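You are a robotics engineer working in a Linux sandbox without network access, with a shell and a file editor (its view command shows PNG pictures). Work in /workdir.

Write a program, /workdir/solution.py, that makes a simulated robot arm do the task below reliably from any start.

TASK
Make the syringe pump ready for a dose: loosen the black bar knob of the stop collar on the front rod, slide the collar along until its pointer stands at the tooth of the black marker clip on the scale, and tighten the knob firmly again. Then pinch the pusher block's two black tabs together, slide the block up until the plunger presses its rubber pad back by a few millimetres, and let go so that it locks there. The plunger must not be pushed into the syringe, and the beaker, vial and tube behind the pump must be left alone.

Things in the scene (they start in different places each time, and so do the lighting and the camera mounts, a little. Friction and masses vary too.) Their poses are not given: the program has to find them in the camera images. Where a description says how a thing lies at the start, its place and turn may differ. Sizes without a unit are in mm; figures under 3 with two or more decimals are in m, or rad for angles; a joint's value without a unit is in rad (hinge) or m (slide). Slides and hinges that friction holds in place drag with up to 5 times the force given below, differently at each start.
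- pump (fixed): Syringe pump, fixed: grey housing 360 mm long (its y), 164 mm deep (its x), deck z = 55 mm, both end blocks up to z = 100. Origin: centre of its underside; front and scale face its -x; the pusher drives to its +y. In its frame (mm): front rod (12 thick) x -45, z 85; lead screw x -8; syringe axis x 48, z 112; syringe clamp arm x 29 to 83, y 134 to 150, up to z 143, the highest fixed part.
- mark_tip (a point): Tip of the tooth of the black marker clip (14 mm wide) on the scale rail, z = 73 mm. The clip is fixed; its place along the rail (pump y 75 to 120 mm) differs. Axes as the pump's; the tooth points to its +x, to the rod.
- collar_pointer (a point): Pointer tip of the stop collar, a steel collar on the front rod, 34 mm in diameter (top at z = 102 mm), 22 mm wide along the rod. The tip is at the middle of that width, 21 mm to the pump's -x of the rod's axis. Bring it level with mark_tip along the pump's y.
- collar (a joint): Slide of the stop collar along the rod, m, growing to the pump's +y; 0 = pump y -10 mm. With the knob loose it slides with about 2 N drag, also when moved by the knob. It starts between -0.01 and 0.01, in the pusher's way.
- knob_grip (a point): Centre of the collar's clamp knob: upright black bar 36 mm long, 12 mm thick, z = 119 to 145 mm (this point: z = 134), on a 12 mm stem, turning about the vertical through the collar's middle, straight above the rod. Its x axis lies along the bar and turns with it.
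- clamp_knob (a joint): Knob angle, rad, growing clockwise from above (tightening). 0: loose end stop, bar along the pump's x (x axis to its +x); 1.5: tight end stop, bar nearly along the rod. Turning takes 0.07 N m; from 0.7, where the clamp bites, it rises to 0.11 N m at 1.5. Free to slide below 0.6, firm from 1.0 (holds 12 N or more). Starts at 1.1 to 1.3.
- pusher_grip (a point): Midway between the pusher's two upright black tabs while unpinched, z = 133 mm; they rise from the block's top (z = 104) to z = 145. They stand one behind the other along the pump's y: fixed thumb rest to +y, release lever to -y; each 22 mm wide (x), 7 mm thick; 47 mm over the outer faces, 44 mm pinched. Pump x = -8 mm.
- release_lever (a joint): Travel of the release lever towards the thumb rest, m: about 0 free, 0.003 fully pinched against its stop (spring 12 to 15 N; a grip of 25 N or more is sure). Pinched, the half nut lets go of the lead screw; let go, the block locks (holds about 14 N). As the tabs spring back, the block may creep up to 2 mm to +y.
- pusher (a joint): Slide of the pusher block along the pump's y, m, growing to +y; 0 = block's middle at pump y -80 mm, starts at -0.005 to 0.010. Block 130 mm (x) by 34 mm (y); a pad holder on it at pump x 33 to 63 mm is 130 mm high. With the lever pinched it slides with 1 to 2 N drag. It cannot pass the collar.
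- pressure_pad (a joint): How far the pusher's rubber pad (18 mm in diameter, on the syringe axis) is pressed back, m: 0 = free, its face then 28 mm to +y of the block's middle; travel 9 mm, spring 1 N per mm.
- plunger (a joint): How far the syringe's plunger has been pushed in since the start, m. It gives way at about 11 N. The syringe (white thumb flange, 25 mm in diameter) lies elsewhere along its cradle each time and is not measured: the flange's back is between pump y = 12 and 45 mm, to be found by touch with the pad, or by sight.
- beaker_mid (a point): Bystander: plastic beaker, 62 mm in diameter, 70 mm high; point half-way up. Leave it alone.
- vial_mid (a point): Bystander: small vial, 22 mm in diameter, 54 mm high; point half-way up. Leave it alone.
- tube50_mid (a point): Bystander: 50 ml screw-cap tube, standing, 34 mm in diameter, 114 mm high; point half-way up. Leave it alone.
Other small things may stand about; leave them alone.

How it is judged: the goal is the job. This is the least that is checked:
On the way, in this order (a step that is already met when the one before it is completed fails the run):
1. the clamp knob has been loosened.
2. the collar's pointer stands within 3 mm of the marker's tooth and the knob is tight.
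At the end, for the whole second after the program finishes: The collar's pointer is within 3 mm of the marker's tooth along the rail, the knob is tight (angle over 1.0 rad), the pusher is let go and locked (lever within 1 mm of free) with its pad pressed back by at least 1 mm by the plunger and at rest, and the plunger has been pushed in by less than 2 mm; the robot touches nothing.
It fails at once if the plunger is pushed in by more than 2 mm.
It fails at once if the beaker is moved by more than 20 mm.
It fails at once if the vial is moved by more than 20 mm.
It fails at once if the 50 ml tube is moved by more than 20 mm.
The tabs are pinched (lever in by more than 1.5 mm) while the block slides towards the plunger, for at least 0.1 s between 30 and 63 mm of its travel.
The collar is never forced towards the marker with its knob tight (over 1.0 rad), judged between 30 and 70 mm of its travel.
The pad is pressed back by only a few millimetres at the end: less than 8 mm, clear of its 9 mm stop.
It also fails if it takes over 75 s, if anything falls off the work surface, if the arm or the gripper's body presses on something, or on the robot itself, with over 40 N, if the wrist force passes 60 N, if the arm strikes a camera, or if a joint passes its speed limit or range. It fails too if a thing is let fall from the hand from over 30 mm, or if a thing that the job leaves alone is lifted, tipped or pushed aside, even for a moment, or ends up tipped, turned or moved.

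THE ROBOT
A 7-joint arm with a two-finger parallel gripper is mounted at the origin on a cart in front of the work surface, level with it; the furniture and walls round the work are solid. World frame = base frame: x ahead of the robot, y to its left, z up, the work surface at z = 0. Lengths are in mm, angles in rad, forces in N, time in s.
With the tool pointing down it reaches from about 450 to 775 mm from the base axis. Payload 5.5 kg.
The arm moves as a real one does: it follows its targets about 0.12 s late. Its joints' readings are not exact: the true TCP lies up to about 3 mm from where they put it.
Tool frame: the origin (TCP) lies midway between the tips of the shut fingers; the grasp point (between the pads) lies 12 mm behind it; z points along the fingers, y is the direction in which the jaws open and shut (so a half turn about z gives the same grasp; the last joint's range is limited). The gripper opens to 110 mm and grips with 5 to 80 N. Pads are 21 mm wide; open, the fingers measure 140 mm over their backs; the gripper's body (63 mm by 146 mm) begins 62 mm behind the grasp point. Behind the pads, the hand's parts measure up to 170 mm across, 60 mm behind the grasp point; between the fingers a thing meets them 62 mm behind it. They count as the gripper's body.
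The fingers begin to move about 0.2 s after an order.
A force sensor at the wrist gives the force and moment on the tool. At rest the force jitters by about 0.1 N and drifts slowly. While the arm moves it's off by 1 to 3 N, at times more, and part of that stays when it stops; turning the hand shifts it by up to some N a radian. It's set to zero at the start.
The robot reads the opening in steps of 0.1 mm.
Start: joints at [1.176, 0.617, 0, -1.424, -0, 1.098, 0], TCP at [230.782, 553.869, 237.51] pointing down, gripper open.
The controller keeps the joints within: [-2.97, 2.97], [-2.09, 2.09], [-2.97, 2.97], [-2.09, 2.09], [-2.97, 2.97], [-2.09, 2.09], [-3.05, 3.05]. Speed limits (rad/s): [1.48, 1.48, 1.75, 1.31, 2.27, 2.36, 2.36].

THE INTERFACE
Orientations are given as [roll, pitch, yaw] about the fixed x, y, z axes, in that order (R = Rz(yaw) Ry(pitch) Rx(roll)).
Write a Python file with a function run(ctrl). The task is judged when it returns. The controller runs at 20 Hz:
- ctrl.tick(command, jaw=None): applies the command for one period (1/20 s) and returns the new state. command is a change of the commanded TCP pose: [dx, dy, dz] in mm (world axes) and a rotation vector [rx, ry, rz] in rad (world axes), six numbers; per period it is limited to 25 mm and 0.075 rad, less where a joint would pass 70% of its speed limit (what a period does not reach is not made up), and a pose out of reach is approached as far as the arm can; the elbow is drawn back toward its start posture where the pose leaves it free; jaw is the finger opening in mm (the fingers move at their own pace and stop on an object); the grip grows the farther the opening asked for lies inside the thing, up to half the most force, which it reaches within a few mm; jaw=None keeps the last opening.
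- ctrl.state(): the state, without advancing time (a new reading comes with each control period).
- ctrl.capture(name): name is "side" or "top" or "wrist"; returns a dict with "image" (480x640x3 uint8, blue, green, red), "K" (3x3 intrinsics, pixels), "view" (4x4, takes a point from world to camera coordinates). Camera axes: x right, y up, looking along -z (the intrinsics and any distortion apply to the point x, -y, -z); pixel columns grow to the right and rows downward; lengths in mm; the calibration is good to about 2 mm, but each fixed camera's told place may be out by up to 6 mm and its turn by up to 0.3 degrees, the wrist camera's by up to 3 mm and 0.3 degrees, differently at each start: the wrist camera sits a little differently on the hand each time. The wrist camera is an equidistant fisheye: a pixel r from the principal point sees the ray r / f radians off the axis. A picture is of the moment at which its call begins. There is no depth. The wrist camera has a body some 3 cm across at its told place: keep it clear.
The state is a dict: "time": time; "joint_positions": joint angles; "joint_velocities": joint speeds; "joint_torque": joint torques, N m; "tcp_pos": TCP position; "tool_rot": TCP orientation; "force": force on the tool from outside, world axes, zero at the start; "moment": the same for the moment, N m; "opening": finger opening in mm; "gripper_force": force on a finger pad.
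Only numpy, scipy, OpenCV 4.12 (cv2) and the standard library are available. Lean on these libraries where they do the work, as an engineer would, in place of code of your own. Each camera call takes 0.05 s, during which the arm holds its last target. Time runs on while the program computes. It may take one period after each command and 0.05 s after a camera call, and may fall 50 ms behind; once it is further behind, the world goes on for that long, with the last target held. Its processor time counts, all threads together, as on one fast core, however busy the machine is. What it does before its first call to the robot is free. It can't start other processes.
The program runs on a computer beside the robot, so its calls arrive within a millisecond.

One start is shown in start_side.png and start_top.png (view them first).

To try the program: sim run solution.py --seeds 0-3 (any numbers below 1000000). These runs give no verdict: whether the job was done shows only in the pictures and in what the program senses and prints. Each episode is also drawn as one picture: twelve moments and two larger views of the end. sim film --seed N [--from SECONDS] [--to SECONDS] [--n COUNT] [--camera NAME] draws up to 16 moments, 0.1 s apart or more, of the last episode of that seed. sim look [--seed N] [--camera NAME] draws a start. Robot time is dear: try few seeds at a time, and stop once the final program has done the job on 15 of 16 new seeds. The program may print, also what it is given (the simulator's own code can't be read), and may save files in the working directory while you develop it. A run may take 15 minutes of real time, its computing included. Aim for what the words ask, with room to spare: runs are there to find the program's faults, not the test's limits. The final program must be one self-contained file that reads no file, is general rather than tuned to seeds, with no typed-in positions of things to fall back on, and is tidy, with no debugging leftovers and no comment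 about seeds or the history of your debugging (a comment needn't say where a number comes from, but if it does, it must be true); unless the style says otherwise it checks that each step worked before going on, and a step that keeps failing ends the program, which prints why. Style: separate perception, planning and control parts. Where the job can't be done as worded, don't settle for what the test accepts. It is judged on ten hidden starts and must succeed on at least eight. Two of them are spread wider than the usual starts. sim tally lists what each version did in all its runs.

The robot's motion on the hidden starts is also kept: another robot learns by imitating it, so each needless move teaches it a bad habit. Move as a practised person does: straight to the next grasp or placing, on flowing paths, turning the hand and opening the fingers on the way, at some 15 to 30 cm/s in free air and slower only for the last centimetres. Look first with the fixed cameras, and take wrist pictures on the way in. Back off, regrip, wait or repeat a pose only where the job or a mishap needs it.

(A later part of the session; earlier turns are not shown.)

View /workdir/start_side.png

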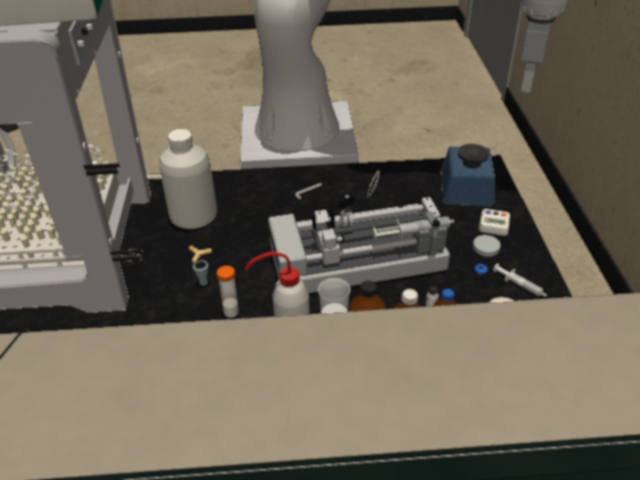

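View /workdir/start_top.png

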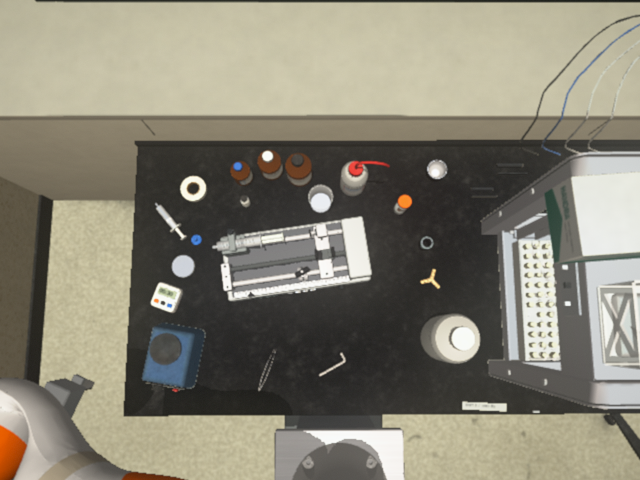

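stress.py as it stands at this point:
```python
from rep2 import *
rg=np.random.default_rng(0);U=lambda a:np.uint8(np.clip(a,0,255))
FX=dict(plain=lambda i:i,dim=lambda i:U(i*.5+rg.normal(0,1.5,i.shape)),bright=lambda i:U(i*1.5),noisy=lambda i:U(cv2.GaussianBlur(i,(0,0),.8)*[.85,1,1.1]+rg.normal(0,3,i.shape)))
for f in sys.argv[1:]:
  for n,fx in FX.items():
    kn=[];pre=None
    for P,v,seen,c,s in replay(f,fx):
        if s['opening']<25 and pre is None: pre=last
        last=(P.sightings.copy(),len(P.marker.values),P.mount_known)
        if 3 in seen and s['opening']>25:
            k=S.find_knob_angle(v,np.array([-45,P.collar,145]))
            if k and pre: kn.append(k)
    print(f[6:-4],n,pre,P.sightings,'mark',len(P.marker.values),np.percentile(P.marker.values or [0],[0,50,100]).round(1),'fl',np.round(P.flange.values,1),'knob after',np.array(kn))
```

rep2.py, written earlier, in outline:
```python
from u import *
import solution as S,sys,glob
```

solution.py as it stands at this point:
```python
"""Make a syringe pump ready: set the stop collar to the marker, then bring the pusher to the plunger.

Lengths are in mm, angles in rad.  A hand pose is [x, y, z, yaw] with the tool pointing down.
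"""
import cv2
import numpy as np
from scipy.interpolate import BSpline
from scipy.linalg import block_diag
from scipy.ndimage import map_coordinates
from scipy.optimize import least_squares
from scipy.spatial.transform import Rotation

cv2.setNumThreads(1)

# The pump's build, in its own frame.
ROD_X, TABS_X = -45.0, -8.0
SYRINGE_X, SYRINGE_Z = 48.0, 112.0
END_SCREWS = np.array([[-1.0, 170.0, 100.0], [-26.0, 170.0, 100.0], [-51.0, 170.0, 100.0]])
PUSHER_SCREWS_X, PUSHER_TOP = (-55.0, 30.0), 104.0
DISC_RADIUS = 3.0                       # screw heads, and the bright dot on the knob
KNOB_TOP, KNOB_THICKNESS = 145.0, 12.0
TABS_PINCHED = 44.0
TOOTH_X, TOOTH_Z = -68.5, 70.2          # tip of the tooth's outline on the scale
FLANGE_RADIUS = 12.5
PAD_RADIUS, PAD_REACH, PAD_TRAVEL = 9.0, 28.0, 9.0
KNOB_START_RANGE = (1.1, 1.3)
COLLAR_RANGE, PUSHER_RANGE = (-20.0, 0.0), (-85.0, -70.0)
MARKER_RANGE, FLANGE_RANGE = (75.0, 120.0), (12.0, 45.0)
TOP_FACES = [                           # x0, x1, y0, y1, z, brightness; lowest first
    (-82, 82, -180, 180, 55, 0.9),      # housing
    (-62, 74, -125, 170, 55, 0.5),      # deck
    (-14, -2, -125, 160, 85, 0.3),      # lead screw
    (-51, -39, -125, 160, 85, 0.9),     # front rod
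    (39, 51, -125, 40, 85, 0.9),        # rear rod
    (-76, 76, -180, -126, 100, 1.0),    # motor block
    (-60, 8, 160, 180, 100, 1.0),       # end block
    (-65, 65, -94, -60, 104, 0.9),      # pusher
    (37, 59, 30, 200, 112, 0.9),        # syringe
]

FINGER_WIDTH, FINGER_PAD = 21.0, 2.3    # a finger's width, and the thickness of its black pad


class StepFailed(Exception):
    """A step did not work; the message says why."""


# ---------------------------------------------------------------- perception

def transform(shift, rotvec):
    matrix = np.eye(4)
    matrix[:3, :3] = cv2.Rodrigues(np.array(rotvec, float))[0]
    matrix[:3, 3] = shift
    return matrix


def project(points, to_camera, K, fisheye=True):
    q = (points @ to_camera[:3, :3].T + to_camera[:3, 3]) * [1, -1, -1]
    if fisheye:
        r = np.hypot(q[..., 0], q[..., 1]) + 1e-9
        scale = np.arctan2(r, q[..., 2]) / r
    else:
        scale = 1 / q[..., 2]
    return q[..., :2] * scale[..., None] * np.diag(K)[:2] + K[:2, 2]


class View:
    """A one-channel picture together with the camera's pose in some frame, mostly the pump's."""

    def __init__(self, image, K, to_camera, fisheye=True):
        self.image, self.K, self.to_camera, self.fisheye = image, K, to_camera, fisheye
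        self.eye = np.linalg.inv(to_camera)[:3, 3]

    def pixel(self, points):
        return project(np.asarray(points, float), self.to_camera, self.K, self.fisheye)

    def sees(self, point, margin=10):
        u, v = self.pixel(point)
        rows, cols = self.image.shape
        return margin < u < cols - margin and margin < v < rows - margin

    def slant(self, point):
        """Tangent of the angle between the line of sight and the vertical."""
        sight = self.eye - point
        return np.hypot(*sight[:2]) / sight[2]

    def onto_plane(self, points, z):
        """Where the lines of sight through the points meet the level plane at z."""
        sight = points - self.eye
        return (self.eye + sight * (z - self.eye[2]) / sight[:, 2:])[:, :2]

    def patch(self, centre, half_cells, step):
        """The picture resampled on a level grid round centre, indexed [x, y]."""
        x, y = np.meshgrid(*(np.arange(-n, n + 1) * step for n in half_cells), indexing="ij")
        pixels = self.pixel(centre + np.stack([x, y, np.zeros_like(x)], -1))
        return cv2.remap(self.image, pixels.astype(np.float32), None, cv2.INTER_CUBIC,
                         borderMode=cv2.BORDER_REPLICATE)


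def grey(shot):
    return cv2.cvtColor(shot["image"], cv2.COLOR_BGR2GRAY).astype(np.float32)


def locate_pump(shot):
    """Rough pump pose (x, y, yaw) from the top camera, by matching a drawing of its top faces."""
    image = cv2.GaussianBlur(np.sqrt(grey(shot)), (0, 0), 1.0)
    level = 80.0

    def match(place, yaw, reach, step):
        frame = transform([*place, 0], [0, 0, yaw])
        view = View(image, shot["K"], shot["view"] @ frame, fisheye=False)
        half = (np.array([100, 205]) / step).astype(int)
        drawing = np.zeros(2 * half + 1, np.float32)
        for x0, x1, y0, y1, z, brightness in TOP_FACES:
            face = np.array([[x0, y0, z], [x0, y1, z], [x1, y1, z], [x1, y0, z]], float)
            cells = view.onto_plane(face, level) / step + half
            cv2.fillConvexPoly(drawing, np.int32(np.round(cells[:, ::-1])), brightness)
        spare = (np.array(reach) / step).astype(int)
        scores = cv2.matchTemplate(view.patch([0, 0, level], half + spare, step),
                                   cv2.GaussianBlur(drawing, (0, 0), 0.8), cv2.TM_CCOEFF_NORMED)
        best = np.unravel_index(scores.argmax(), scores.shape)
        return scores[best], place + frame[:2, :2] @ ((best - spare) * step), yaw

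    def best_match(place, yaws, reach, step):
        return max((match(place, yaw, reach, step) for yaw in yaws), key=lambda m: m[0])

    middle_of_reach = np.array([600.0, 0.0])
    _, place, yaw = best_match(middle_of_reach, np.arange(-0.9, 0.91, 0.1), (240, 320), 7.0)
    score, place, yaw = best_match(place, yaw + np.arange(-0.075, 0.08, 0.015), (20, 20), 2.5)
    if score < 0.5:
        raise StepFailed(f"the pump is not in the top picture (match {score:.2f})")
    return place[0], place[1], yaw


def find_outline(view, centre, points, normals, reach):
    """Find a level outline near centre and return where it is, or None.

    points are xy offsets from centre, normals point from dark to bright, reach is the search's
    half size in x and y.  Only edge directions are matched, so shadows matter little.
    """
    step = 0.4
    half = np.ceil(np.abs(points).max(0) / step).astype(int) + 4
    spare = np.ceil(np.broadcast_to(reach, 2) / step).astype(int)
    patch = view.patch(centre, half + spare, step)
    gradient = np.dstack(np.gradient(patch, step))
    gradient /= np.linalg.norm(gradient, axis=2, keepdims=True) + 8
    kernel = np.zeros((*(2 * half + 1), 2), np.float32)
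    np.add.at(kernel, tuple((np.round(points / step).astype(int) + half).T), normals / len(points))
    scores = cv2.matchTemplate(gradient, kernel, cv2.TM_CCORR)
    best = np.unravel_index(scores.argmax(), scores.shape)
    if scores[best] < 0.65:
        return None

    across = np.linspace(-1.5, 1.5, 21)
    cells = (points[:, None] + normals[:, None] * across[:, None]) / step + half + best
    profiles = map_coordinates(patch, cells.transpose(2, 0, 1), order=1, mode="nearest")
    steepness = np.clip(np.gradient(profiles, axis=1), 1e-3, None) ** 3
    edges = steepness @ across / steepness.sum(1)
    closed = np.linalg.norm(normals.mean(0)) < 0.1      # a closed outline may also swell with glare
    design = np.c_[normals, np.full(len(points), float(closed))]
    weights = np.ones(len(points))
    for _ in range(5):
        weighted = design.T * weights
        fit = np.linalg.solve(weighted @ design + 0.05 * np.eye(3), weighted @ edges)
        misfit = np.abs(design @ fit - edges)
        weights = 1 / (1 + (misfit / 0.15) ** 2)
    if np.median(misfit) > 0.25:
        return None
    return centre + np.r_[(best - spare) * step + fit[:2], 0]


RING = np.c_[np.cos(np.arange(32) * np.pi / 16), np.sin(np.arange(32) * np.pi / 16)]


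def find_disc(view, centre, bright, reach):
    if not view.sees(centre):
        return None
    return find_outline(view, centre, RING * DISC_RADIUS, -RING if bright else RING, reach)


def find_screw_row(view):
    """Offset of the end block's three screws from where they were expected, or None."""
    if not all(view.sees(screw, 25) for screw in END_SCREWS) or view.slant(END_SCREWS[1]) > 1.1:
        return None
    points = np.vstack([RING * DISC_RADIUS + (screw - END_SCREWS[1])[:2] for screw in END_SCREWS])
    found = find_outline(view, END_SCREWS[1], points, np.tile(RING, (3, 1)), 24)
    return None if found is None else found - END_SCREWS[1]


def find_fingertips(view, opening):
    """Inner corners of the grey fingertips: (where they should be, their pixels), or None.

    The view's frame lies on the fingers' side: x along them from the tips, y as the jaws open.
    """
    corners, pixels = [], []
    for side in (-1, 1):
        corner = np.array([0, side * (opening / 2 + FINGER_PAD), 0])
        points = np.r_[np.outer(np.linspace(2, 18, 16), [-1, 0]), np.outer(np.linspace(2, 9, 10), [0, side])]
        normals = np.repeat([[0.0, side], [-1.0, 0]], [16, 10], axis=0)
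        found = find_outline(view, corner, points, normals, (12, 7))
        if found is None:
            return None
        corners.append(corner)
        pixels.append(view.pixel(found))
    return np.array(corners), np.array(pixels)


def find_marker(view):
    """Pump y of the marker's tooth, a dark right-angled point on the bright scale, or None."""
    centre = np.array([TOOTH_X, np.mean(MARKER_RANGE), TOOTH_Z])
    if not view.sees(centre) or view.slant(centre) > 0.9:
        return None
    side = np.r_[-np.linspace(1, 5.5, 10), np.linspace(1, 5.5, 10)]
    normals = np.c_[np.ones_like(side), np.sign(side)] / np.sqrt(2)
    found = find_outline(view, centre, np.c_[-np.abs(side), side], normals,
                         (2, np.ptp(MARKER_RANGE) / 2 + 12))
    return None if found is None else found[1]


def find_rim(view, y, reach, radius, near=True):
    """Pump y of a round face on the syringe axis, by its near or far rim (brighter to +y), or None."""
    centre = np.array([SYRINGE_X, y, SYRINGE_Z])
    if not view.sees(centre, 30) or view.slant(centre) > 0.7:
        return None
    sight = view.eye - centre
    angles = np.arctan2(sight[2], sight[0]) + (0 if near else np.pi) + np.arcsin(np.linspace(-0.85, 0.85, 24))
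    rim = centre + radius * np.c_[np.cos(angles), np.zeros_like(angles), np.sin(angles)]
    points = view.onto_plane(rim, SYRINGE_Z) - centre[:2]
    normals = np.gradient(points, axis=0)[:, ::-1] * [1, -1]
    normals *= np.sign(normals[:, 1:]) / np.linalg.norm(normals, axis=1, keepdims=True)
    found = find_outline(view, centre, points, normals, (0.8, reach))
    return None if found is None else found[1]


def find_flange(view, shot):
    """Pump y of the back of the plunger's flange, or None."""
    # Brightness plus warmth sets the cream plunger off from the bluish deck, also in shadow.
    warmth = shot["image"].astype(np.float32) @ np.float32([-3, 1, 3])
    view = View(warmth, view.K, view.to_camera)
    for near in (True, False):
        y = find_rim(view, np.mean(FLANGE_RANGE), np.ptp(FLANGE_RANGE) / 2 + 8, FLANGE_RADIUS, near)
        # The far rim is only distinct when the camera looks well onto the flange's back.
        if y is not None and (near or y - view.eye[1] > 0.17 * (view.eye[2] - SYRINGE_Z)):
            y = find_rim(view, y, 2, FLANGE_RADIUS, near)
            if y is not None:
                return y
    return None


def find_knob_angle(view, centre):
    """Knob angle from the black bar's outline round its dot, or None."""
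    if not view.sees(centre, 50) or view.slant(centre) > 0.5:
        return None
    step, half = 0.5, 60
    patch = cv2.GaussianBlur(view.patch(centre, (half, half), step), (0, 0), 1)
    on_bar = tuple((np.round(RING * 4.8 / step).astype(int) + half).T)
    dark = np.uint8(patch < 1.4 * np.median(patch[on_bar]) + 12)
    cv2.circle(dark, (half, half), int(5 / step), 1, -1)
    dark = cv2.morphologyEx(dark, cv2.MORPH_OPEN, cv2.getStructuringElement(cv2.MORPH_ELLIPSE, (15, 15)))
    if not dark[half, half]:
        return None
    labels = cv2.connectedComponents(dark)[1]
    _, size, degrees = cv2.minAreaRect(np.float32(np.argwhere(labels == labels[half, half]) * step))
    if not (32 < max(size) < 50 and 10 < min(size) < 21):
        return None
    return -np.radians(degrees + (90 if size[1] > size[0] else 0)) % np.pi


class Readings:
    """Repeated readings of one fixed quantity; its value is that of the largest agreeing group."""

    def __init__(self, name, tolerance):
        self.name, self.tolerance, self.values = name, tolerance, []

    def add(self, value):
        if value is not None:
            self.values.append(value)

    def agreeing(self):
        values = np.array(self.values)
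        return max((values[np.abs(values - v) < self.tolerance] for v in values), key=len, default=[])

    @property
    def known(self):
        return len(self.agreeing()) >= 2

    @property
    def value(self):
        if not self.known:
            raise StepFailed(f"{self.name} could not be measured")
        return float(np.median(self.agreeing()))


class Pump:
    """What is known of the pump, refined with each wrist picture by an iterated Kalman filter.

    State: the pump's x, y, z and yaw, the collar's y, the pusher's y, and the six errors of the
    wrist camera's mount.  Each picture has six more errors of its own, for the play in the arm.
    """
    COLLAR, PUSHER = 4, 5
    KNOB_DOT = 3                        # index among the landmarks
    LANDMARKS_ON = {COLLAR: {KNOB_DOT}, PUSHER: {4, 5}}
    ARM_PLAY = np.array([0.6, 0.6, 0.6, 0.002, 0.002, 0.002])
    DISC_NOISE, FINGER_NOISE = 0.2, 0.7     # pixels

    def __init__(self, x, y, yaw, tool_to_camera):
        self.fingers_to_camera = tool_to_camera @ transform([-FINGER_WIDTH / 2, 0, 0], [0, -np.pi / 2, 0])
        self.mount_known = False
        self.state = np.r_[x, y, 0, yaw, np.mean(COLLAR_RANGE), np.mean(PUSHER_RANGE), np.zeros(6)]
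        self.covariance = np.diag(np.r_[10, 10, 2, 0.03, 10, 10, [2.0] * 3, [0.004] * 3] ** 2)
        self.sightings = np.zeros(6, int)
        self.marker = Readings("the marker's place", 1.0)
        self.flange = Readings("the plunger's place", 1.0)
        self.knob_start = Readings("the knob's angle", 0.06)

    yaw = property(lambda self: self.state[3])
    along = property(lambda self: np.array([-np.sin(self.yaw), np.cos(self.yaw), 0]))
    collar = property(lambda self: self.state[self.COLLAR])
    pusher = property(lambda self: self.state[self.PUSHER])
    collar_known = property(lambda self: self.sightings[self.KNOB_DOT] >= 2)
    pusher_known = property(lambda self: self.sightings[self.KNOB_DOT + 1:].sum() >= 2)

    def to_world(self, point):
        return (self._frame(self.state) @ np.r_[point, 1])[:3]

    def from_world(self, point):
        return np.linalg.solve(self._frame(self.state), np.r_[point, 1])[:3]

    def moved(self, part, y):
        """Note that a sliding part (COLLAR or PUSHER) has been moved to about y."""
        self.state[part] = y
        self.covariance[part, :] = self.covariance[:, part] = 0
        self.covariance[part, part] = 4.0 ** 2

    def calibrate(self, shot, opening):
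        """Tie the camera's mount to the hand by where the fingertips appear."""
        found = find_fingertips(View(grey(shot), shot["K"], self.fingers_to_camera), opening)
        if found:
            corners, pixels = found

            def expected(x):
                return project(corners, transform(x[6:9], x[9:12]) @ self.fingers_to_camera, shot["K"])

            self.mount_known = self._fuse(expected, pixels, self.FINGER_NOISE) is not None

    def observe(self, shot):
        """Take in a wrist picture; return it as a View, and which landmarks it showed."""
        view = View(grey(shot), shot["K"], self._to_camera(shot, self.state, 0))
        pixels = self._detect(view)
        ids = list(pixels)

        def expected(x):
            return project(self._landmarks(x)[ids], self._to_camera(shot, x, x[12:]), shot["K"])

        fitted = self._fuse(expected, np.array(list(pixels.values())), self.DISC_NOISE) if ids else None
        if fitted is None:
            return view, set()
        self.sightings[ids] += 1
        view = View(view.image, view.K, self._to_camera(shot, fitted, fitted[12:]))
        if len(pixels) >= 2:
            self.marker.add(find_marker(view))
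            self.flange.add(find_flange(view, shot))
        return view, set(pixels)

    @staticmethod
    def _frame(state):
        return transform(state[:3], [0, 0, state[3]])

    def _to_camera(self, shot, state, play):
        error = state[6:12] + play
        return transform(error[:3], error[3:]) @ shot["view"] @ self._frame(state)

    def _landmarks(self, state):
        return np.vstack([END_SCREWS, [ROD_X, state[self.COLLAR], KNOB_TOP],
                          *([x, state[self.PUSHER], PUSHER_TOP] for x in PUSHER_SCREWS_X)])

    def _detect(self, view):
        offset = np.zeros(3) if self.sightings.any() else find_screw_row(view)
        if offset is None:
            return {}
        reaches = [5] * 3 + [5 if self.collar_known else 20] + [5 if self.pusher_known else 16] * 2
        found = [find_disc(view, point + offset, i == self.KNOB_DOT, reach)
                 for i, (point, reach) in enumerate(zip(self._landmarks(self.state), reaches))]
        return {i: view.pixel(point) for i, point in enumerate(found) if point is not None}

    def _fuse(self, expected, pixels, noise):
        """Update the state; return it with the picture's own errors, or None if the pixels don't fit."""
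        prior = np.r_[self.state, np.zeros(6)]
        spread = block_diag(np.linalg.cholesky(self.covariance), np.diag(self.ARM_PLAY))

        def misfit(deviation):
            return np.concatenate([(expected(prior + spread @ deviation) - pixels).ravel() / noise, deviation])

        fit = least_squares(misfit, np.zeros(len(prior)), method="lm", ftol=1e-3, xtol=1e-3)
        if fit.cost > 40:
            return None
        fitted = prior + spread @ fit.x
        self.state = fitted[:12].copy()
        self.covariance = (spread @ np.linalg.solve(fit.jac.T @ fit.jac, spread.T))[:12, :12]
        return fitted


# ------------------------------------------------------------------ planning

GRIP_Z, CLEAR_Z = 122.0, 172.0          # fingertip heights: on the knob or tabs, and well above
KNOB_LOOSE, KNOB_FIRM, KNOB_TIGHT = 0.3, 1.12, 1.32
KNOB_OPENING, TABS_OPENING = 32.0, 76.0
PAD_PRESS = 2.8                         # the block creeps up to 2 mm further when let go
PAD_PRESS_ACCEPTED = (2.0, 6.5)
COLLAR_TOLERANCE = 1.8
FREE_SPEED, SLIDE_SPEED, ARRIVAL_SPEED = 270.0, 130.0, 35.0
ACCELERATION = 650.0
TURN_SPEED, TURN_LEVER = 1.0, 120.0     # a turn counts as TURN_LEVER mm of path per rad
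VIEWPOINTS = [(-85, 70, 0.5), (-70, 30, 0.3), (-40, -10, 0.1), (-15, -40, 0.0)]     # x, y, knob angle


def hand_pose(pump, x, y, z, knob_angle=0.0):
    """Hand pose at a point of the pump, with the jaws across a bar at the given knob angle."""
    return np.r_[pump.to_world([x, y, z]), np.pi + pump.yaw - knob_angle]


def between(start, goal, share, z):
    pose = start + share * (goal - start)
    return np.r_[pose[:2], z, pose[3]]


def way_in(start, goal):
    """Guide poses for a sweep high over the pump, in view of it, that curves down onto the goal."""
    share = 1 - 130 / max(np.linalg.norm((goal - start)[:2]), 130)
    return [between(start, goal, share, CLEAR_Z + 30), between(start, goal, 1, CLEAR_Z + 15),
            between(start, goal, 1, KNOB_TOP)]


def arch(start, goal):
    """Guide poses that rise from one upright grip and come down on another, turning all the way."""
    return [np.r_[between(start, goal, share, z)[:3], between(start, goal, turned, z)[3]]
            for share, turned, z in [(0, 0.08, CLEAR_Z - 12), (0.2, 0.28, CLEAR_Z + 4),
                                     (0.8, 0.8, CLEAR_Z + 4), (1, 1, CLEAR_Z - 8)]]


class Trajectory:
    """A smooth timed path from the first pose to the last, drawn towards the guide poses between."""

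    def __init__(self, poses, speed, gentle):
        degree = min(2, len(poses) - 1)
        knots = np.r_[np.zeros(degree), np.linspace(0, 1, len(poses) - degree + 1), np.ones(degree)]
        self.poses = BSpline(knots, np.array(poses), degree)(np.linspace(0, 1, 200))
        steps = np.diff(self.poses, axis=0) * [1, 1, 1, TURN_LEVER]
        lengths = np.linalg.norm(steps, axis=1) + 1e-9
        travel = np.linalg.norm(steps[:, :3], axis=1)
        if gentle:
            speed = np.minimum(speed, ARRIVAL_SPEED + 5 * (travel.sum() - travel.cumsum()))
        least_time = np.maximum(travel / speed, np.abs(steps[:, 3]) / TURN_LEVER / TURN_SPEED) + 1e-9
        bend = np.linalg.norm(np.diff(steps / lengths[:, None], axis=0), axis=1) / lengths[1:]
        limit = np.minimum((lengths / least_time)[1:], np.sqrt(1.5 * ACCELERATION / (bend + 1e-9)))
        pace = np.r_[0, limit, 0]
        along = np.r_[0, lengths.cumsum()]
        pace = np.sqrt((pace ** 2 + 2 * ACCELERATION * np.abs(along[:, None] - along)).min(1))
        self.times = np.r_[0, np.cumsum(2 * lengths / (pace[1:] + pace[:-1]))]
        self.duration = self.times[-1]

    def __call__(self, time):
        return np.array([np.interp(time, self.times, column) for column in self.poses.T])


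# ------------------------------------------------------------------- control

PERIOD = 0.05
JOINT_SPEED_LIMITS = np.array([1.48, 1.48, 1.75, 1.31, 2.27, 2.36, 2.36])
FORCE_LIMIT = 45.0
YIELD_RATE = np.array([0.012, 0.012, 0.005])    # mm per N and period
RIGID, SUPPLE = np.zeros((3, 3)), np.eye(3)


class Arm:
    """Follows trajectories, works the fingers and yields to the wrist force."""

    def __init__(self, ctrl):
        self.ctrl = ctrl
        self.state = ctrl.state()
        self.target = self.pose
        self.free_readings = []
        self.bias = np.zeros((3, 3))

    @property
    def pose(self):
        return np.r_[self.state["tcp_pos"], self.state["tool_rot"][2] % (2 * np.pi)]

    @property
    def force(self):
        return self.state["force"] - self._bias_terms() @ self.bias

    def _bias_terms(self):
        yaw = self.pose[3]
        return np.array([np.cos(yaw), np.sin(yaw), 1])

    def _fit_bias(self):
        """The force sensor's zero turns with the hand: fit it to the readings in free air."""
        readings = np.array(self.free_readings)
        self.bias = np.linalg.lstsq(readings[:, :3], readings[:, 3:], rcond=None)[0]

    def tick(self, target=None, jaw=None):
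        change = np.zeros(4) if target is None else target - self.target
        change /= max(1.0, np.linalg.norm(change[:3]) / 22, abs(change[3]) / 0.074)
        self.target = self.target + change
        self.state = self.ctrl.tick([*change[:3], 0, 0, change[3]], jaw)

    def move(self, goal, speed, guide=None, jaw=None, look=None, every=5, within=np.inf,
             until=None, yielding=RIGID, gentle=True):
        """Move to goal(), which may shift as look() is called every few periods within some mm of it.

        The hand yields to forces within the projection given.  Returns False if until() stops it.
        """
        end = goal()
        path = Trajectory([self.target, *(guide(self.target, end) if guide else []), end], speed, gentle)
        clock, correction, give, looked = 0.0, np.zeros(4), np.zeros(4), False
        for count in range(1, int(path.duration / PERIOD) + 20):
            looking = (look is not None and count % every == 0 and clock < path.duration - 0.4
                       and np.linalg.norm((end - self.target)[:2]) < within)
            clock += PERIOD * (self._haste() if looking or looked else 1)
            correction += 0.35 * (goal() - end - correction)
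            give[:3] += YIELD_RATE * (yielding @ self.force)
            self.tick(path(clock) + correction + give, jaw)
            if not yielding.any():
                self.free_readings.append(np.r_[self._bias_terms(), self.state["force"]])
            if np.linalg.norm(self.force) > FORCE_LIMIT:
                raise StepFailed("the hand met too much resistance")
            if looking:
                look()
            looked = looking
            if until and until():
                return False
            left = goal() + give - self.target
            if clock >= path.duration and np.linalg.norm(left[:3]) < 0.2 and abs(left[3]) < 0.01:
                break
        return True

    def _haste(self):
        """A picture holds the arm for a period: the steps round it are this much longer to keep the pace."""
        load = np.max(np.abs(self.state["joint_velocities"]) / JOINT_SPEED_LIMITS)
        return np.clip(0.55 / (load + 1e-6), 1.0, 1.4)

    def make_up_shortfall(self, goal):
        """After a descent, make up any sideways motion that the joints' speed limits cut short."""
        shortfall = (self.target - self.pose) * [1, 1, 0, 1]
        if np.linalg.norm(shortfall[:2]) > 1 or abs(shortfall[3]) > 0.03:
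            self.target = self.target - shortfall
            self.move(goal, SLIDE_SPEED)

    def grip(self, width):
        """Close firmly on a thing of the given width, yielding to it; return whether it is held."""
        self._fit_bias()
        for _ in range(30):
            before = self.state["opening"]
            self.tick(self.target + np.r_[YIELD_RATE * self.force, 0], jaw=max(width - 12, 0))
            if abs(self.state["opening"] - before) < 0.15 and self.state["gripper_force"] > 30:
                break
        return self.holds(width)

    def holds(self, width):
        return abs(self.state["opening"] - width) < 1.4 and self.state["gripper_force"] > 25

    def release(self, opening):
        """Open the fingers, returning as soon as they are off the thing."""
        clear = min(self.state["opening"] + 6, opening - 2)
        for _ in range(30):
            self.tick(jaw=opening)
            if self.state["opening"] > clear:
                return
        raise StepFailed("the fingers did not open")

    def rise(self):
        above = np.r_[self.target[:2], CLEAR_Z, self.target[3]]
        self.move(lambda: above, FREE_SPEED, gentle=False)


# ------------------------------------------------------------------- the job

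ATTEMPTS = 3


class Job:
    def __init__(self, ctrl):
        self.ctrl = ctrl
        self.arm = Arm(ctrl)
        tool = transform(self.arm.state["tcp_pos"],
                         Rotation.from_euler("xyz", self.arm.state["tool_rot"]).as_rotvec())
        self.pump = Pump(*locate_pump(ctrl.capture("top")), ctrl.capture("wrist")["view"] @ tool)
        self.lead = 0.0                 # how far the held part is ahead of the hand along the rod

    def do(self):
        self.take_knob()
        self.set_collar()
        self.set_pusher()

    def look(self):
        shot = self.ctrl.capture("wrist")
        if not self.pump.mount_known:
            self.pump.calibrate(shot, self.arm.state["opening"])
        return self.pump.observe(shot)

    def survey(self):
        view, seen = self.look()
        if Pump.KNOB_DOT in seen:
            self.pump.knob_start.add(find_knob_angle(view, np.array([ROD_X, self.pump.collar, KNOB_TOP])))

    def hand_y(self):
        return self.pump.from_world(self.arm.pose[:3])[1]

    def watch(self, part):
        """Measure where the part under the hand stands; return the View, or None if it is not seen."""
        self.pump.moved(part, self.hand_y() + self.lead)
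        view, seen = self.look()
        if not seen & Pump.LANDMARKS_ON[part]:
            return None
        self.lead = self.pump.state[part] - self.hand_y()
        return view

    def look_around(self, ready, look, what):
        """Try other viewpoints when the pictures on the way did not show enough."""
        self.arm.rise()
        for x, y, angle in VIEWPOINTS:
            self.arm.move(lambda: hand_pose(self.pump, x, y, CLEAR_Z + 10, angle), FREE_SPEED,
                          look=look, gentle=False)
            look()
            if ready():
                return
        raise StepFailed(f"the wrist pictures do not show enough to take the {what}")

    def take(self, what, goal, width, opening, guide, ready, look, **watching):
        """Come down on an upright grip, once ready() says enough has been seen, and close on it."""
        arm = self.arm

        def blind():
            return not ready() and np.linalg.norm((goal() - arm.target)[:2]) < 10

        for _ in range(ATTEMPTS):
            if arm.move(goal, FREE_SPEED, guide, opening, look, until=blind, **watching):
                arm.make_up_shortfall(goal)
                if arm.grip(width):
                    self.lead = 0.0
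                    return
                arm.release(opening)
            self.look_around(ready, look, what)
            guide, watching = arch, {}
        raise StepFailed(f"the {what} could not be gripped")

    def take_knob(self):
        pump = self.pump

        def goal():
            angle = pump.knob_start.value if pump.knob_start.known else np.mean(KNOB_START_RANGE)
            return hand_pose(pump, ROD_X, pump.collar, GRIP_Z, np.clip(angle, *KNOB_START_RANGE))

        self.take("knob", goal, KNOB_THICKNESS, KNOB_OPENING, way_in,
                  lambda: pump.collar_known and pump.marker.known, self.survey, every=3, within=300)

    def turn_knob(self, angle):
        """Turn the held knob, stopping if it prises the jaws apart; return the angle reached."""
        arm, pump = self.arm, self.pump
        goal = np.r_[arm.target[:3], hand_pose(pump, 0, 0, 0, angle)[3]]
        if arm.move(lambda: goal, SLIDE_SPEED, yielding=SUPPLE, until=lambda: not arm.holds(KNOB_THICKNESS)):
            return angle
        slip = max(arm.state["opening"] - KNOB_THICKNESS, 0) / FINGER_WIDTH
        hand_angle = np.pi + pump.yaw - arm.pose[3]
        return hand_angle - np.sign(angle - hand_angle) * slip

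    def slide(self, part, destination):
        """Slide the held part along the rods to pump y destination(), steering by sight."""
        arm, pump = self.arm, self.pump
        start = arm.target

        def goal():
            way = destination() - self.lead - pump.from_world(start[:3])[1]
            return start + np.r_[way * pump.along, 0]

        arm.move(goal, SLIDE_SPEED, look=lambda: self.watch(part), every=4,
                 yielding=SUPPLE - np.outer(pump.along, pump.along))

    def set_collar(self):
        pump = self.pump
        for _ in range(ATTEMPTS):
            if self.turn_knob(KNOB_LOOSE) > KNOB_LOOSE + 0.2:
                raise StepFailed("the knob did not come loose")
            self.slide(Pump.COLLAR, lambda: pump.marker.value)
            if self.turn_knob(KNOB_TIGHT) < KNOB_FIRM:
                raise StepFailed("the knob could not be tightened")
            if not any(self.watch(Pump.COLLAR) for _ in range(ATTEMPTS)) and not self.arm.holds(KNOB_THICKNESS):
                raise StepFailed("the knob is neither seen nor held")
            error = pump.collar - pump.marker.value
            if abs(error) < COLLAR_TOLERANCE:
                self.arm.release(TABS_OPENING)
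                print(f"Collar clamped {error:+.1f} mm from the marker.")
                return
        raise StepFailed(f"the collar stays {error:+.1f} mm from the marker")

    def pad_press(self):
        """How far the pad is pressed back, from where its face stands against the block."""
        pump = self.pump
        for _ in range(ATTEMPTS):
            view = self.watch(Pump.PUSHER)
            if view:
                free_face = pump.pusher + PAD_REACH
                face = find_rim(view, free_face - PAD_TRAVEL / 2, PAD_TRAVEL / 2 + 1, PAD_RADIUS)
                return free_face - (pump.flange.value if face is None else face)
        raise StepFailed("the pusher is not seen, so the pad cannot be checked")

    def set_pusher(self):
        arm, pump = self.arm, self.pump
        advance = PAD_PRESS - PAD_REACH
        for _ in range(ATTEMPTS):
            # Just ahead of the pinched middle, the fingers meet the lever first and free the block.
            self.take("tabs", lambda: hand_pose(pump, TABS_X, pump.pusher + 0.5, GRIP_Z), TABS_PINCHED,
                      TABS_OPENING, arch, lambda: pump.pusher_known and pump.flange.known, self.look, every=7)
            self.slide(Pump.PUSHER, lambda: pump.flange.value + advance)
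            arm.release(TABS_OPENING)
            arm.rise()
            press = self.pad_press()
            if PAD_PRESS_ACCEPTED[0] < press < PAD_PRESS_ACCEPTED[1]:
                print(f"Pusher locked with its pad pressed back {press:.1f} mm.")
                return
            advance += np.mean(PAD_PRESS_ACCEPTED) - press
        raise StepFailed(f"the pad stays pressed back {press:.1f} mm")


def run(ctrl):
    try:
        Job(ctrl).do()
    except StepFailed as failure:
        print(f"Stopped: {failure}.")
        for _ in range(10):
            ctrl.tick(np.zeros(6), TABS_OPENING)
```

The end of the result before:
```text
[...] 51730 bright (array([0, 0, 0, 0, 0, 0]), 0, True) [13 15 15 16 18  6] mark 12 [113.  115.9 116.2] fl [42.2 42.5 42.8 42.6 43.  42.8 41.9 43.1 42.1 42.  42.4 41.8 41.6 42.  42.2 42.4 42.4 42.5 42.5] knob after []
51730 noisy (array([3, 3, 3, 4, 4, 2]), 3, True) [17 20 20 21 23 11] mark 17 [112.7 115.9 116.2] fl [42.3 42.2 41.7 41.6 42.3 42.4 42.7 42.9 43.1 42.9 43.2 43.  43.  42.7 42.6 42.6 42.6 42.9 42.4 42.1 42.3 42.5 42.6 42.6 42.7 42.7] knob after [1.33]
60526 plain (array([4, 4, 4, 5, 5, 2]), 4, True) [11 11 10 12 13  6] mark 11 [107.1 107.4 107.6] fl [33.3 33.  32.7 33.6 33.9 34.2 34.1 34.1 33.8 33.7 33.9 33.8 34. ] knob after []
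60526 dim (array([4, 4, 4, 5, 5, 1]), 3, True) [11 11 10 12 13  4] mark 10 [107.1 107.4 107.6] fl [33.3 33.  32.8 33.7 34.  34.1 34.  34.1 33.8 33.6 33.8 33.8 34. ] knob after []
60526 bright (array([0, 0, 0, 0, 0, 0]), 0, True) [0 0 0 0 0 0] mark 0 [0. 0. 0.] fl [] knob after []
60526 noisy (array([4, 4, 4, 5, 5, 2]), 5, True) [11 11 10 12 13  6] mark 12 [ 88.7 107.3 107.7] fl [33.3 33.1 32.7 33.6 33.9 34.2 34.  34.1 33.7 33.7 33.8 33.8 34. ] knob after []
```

```bash
cd /workdir; python3 - <<'E'
s=open('solution.py').read()
def rep(a,b):
    global s
    assert s.count(a)==1,a
    s=s.replace(a,b)
rep("DISC_RADIUS = 3.0                       # screw heads, and the bright dot on the knob","SCREW_RADII, DOT_RADII = (2.9, 2.3), (3.1, 3.6)     # screw heads and the knob's dot: plain, and in glare")
rep('''    return find_outline(view, centre, RING * DISC_RADIUS, -RING if bright else RING, reach)
''','''    radii, normals = (DOT_RADII, -RING) if bright else (SCREW_RADII, RING)
    for radius in radii:
        found = find_outline(view, centre, RING * radius, normals, reach)
        if found is not None:
            return found
    return None
''')
rep('''    points = np.vstack([RING * DISC_RADIUS + (screw - END_SCREWS[1])[:2] for screw in END_SCREWS])
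    found = find_outline(view, END_SCREWS[1], points, np.tile(RING, (3, 1)), 24)
    return None if found is None else found - END_SCREWS[1]
''','''    for radius in SCREW_RADII:
        points = np.vstack([RING * radius + (screw - END_SCREWS[1])[:2] for screw in END_SCREWS])
        found = find_outline(view, END_SCREWS[1], points, np.tile(RING, (3, 1)), 24)
        if found is not None:
            return found - END_SCREWS[1]
    return None
''')
rep("PAD_PRESS = 2.8","PAD_PRESS = 3.3")
rep("if not any(self.watch(Pump.COLLAR) for _ in range(ATTEMPTS)) and not","if not self.watch(Pump.COLLAR) and not")
open('solution.py','w').write(s)
E
python3 stress.py d/log* | grep -E "bright|plain" | cut -c1-120; cat solution.py tail.txt > dev.py; sim run dev.py --seeds 1,4,5,6
```

```text
47925 plain (array([5, 5, 4, 6, 5, 2]), 7, True) [10 11  7 13 12  8] mark 13 [93.1 93.8 94.2] fl [12.6 12.1 11.9 12.5 12
47925 bright (array([4, 4, 3, 6, 5, 2]), 6, True) [ 9 10  6 13 12  7] mark 12 [93.3 93.9 94.3] fl [12.9 13.  12.8 15.5 1
49157 plain (array([6, 5, 5, 6, 6, 2]), 7, True) [11 10  8 13 13  6] mark 12 [94.1 94.5 94.7] fl [16.1 15.8 15.5 15.9 16
49157 bright (array([7, 6, 6, 6, 6, 2]), 8, True) [11 10  8 12 12  7] mark 13 [93.9 94.6 94.8] fl [15.3 15.2 15.5 15.5 1
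51730 plain (array([3, 3, 3, 4, 4, 2]), 3, True) [17 20 20 21 23  9] mark 17 [112.8 115.8 116.1] fl [42.4 42.2 41.9 41.7
51730 bright (array([3, 3, 3, 4, 4, 2]), 3, True) [17 20 20 21 23 11] mark 17 [113.  115.9 116.1] fl [41.4 42.9 42.7 42.
60526 plain (array([4, 4, 4, 5, 5, 2]), 4, True) [11 11 10 12 13  7] mark 11 [107.1 107.3 107.6] fl [33.2 33.  32.7 33.6
60526 bright (array([0, 0, 0, 0, 0, 0]), 0, True) [0 0 0 0 0 0] mark 0 [0. 0. 0.] fl [] knob after []
seed 1: ran (12.9 s)
  peaks (forces smoothed over 0.04 s; joint_speed as a share of its limit): {'wrist_N': 9.69, 'joint_speed': 0.51}
  printed:
    Collar clamped +0.2 mm from the marker.
    Pusher locked with its pad pressed back 3.7 mm.
    [527.192  33.509  -1.964   0.202  93.529 -12.248  -3.126  -0.588  -0.363  -0.001  -0.004   0.011] [11 11  8 14 13  9] 
    knob [1.204 1.185 1.255] 
    mark [93.2 93.7 94.1 93.9 93.9 93.6 93.9 93.8 93.6 93.6 93.8 93.5 93.3] 
    flange [12.5 12.1 12.  12.5 12.5 12.8 12.4 12.3 12.5 12.1 11.7]
    d/log_47925.pkl
seed 4: ran (13.4 s)
  peaks (forces smoothed over 0.04 s; joint_speed as a share of its limit): {'wrist_N': 13.58, 'joint_speed': 0.52}
  printed:
    Collar clamped +0.2 mm from the marker.
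    Pusher locked with its pad pressed back 3.0 mm.
    [485.008  23.083  -2.239  -0.178  92.004   4.808  -1.315   1.581  -1.708   0.001  -0.004   0.011] [10  9  7 12 12  6] 
    knob [1.228 1.275 1.326] 
    mark [91.9 91.7 91.8 91.8 91.7 91.7 91.9 91.7 91.7 91.7] 
    flange [29.7 29.4 29.2 29.4 29.6 30.  29.7 29.5 29.6 29.3]
    d/log_52381.pkl
seed 5: ran (13.3 s)
  peaks (forces smoothed over 0.04 s; joint_speed as a share of its limit): {'wrist_N': 8.91, 'joint_speed': 0.51}
  printed:
    Collar clamped +0.5 mm from the marker.
    Pusher locked with its pad pressed back 4.0 mm.
    [505.182 152.279  -2.188  -0.091  92.799  20.501  -0.817   2.289  -0.48    0.004  -0.006   0.007] [11 11  8 13 13 11] 
    knob [1.249 1.313] 
    mark [92.  92.1 92.1 92.3 75.2 92.1 92.1 92.1 92.2 92.1 91.8] 
    flange [44.2 44.5 44.9 44.8 44.5 44.6 44.1 44.3 44.2]
    d/log_50418.pkl
seed 6: ran (13.25 s)
  peaks (forces smoothed over 0.04 s; joint_speed as a share of its limit): {'wrist_N': 8.03, 'joint_speed': 0.51}
  printed:
    Collar clamped +0.5 mm from the marker.
    Pusher locked with its pad pressed back 3.6 mm.
    [545.661  21.484  -1.512  -0.048 103.869  -8.941  -0.107  -0.236   1.45    0.     -0.002   0.009] [ 9 10  6 13 13  9] 
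    knob [1.222 1.249 1.234 1.287] 
    mark [103.5 103.6 103.6 103.5 103.3 103.4 103.4 103.4 103.5 103.3] 
    flange [16.1 15.6 15.3 15.7 16.1 16.4 16.1 15.8 15.9 15.4 15.3]
    d/log_16840.pkl
seed 1 drawn, picture: /workdir/pics/film_10_1.png
seed 4 drawn, picture: /workdir/pics/film_10_4.png
seed 5 drawn, picture: /workdir/pics/film_10_5.png
seed 6 drawn, picture: /workdir/pics/film_10_6.png
4 run
```

View /workdir/pics/film_10_5.png

```bash
cd /workdir; cat > v.py <<'E'
from rep2 import *
rows=[]
for f in sorted(glob.glob('d/log*')):
    r=[]
    for P,v,seen,c,s in replay(f):
        if len(r)<8:
            p=np.uint8(v.patch(S.END_SCREWS[1],(100,60),.5).clip(0,255));cv2.putText(p,''.join(map(str,seen)),(2,12),0,.4,128);r.append(p)
    r.append(np.uint8(v.patch(np.array([48,P.pusher+15,112]),(100,150),.2).clip(0,255)))
    r.append(np.uint8(v.patch(np.array([-50,P.collar,85]),(100,100),.4).clip(0,255)))
    A=pickle.load(open(f,'rb'));c=A[0][2];a=np.array(S.locate_pump(c));c['image']=np.uint8((c['image']*1.5).clip(0,255))
    print(f,a-P.state[[0,1,3]],np.array(S.locate_pump(c))-a);rows.append(np.hstack(r))
cv2.imwrite('m.png',np.vstack(rows))
E
python3 v.py
```

View /workdir/m.png

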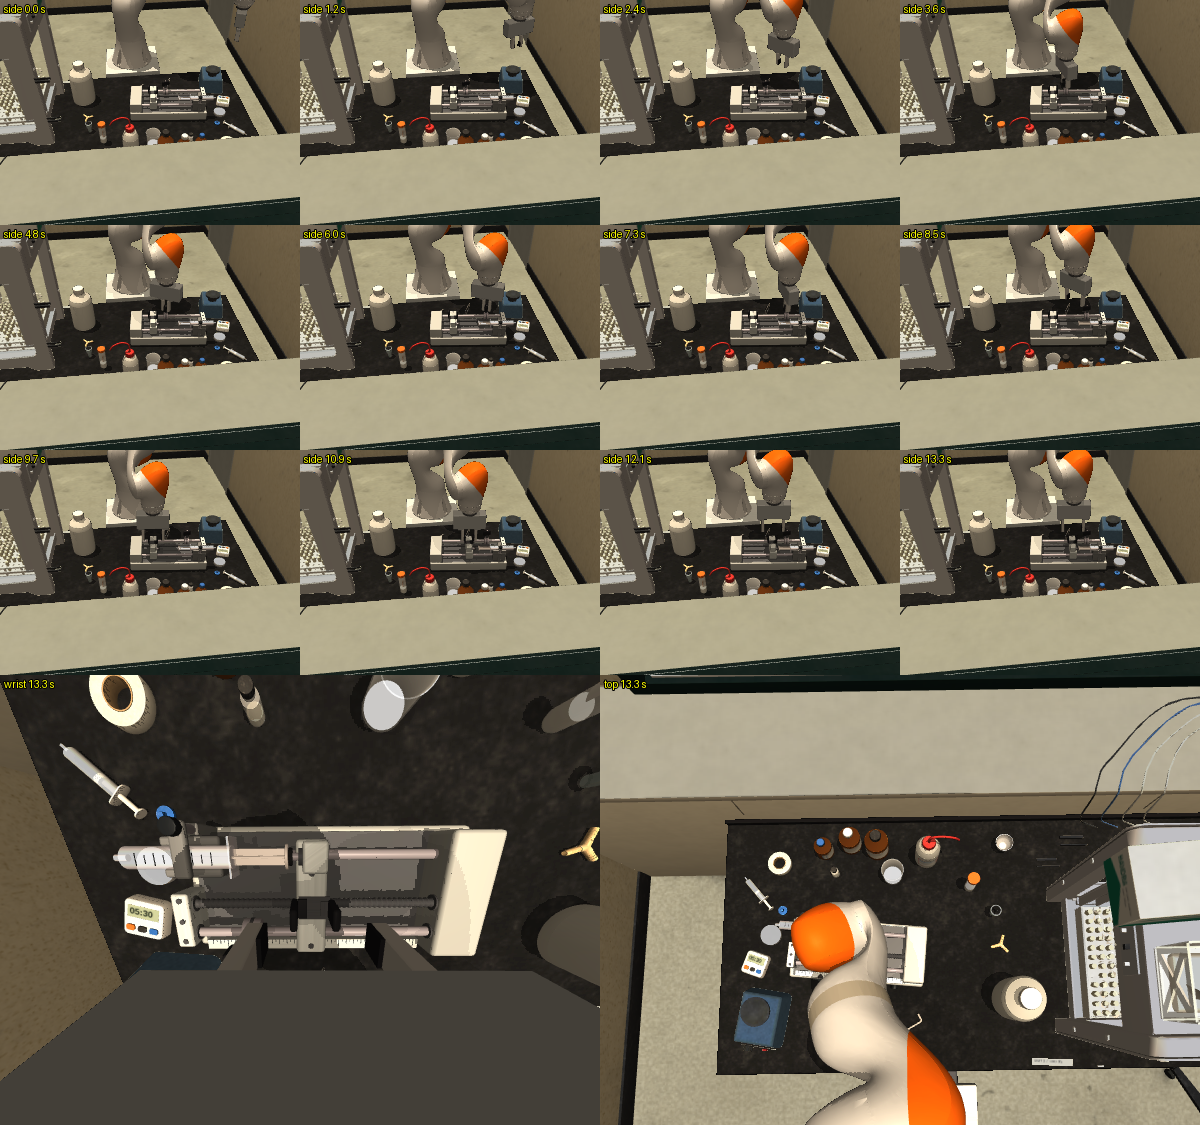

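```text
d/log_16840.pkl [ 1.84 -2.24 -0.01] [0. 0. 0.]
d/log_47925.pkl [-2.02  5.92 -0.  ] [0. 0. 0.]
d/log_49157.pkl [ 0.13 -3.14 -0.01] [0. 0. 0.]
d/log_50418.pkl [ 2.08  0.28 -0.01] [-0.25 -2.49  0.  ]
d/log_51730.pkl [ 4.66 -1.52 -0.01] [0. 0. 0.]
d/log_52381.pkl [-4.09  1.01 -0.01] [0. 0. 0.]
d/log_60526.pkl [ 7.74  3.17 -0.01] [0. 0. 0.]
```

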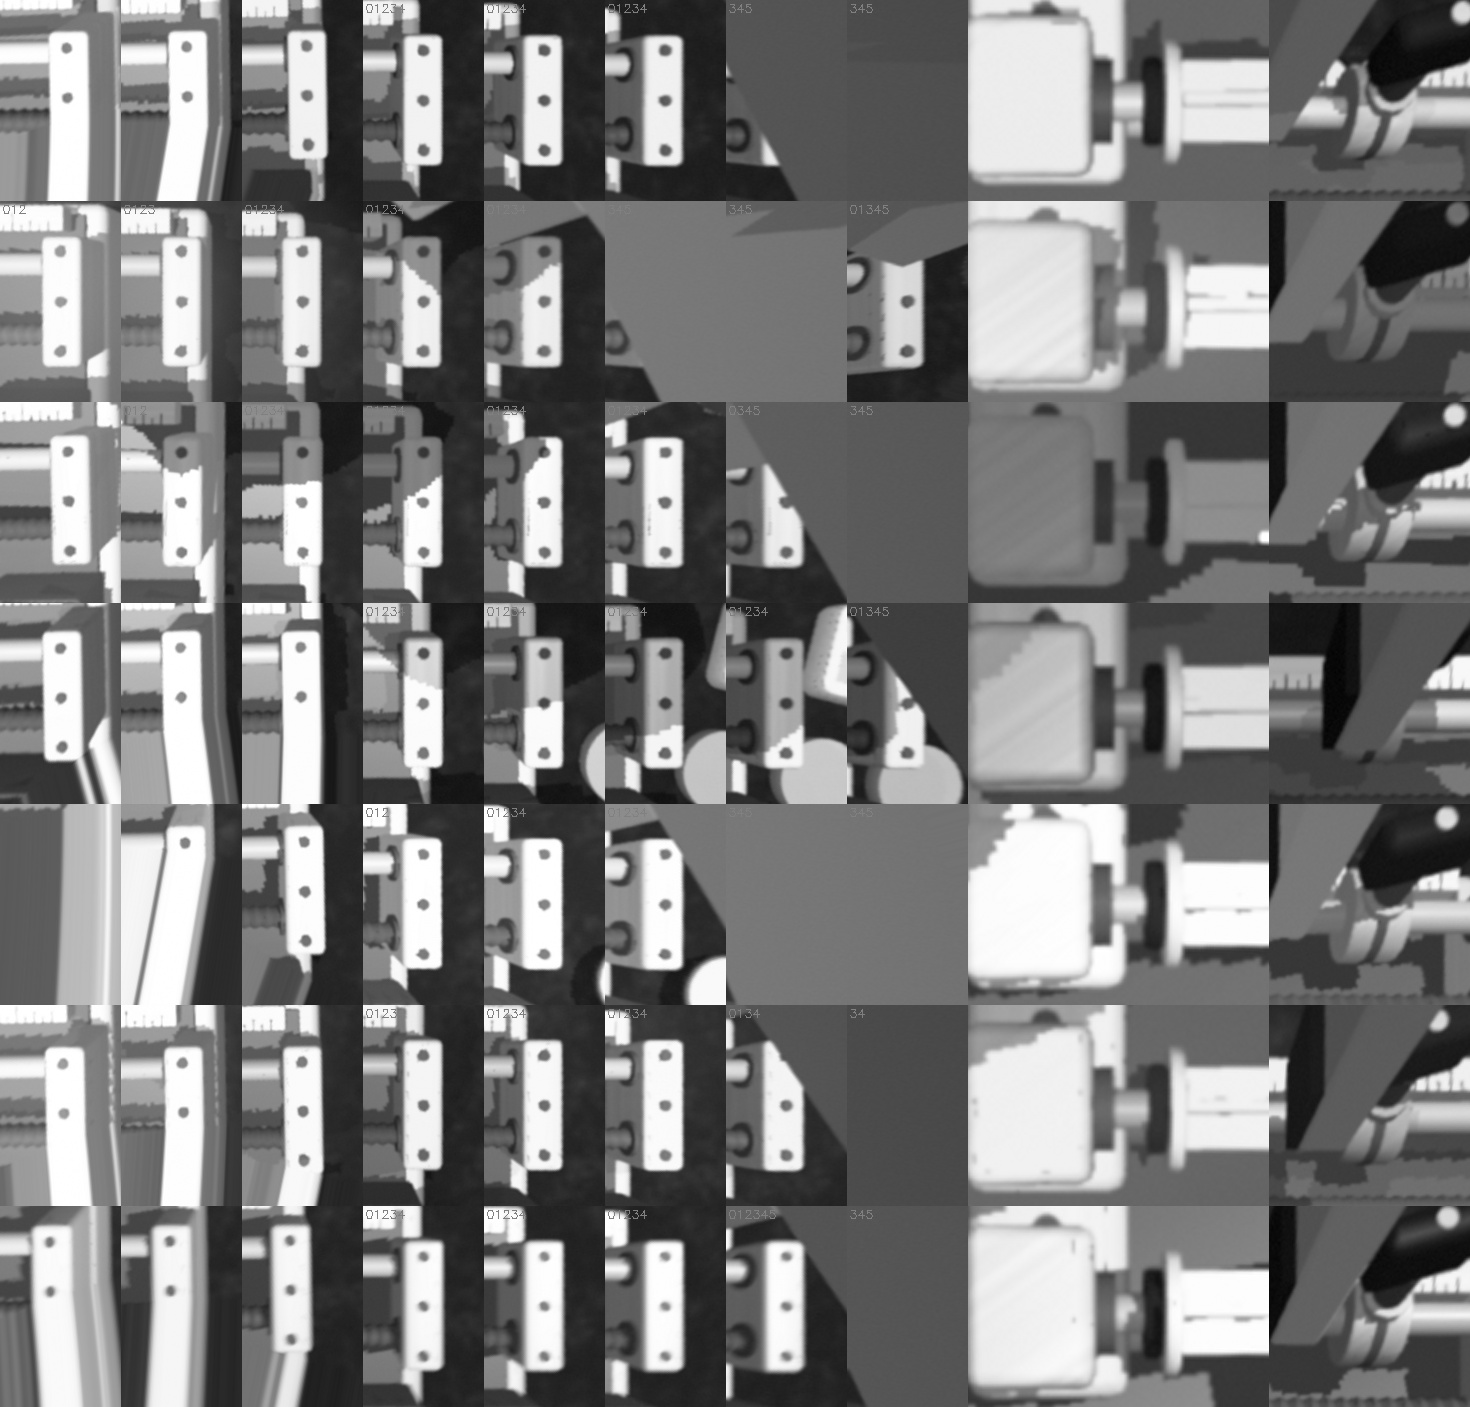

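```bash
cd /workdir; python3 - <<'E'
s=open('solution.py').read()
def rep(a,b):
    global s
    assert s.count(a)==1,a
    s=s.replace(a,b)
rep("normals, reach):\n    \"\"\"Find a level","normals, reach, tolerance=0.25):\n    \"\"\"Find a level")
rep("np.median(misfit) > 0.25","np.median(misfit) > tolerance")
rep("np.tile(RING, (3, 1)), 24)","np.tile(RING, (3, 1)), 24, tolerance=0.6)")
rep("RING * radius, normals, reach)","RING * radius, normals, reach, tolerance=0.35)")
rep('''    return [np.r_[between(start, goal, share, z)[:3], between(start, goal, turned, z)[3]]
            for share, turned, z in [(0, 0.08, CLEAR_Z - 12), (0.2, 0.28, CLEAR_Z + 4),
                                     (0.8, 0.8, CLEAR_Z + 4), (1, 1, CLEAR_Z - 8)]]
''','''    rising = [(0, 0.08, CLEAR_Z - 12), (0.2, 0.28, CLEAR_Z + 4)] if start[2] < KNOB_TOP else []
    falling = [(0.8, 0.8, CLEAR_Z + 4), (1, 1, CLEAR_Z - 8)]
    return [np.r_[between(start, goal, share, z)[:3], between(start, goal, turned, z)[3]]
            for share, turned, z in rising + falling]
''')
open('solution.py','w').write(s)
E
python3 stress.py d/log* | grep -E "bright|noisy" | cut -c1-110
cat solution.py tail.txt > dev.py; cat >> dev.py <<'E'
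PAD_PRESS=0.2
_r=find_screw_row;_n=[0]
def find_screw_row(v):
    _n[0]+=1
    return _r(v) if _n[0]>9 else None
_s=Job.slide;_k=[0]
def _slide(j,part,dest):
    _k[0]+=1;print('slide',part,j.arm.state['time'])
    _s(j,part,(lambda:dest()-5) if _k[0]==1 else dest)
Job.slide=_slide
E
sim run dev.py --seeds 7
```

```text
16840 bright (array([3, 3, 3, 5, 5, 2]), 3, True) [ 9 10  6 13 13  7] mark 10 [103.4 103.5 103.7] fl [15.8 15.
16840 noisy (array([3, 3, 3, 5, 5, 2]), 3, True) [ 9 10  6 13 13  9] mark 11 [101.8 103.4 103.6] fl [16.1 15.5
47925 bright (array([4, 4, 4, 6, 5, 2]), 6, True) [10 10  7 14 13  8] mark 12 [93.4 93.8 94.1] fl [12.7 13.  1
47925 noisy (array([5, 5, 5, 6, 5, 2]), 7, True) [11 11  8 14 13  9] mark 13 [93.  93.6 94.1] fl [11.9 11.9 12
49157 bright (array([7, 6, 6, 6, 6, 2]), 8, True) [11 10  8 12 12  7] mark 13 [93.9 94.6 94.8] fl [15.3 15.2 1
49157 noisy (array([7, 6, 6, 6, 6, 2]), 8, True) [12 11  9 13 13  6] mark 13 [93.8 94.5 94.8] fl [16.1 15.8 15
50418 bright (array([5, 5, 4, 6, 6, 0]), 5, True) [11 11  8 13 13  8] mark 11 [75.3 92.2 92.3] fl [43.8 43.1 4
50418 noisy (array([5, 5, 4, 6, 6, 2]), 5, True) [11 11  8 13 13 11] mark 11 [75.3 92.1 92.3] fl [44.5 44.3 43
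51730 bright (array([3, 3, 3, 4, 4, 2]), 3, True) [17 20 20 21 23 12] mark 17 [113.  115.9 116.1] fl [41.4 42.
51730 noisy (array([3, 3, 3, 4, 4, 2]), 3, True) [17 20 20 21 23 12] mark 17 [112.7 115.9 116.2] fl [42.4 42.3
52381 bright (array([4, 4, 3, 5, 5, 0]), 4, True) [10  9  7 13 12  8] mark 10 [91.5 91.8 92. ] fl [29.3 29.1 2
52381 noisy (array([4, 4, 3, 5, 5, 0]), 4, True) [10  9  7 13 12  6] mark 10 [91.6 91.7 91.8] fl [29.5 29.4 29
60526 bright (array([2, 1, 1, 5, 5, 2]), 4, True) [ 9  8  7 12 13  6] mark 11 [106.7 107.4 107.5] fl [32.5 32.
60526 noisy (array([4, 4, 4, 5, 5, 2]), 4, True) [11 11 10 12 13  7] mark 11 [106.8 107.3 107.6] fl [33.1 32.7
seed 7: ran (21.13 s, 0.08 s of it while the program computed)
  peaks (forces smoothed over 0.04 s; joint_speed as a share of its limit): {'wrist_N': 11.6, 'joint_speed': 0.53}
  printed:
    slide 4 7.65
    slide 4 11.45
    Collar clamped -1.1 mm from the marker.
    slide 5 15.75
    slide 5 18.7
    Pusher locked with its pad pressed back 3.7 mm.
    [528.601  59.469  -1.504  -0.113 112.715   2.977  -2.163   0.274  -0.173  -0.002  -0.004   0.009] [14 14 12 16 15 12] 
    knob [] 
    mark [114.2 114.2 114.2 114.2 114.  114.  114.  114.6 114.  114.2 113.9 113.9] 
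    flange [27.7 27.5 27.4 27.2 26.9 26.9 27.3 27.6 27.5 27.6 27.3 27.5 27.4 27.4 27.  26.8 26.9 27. ]
    d/log_25986.pkl
seed 7 drawn, picture: /workdir/pics/film_11_7.png
1 run
```

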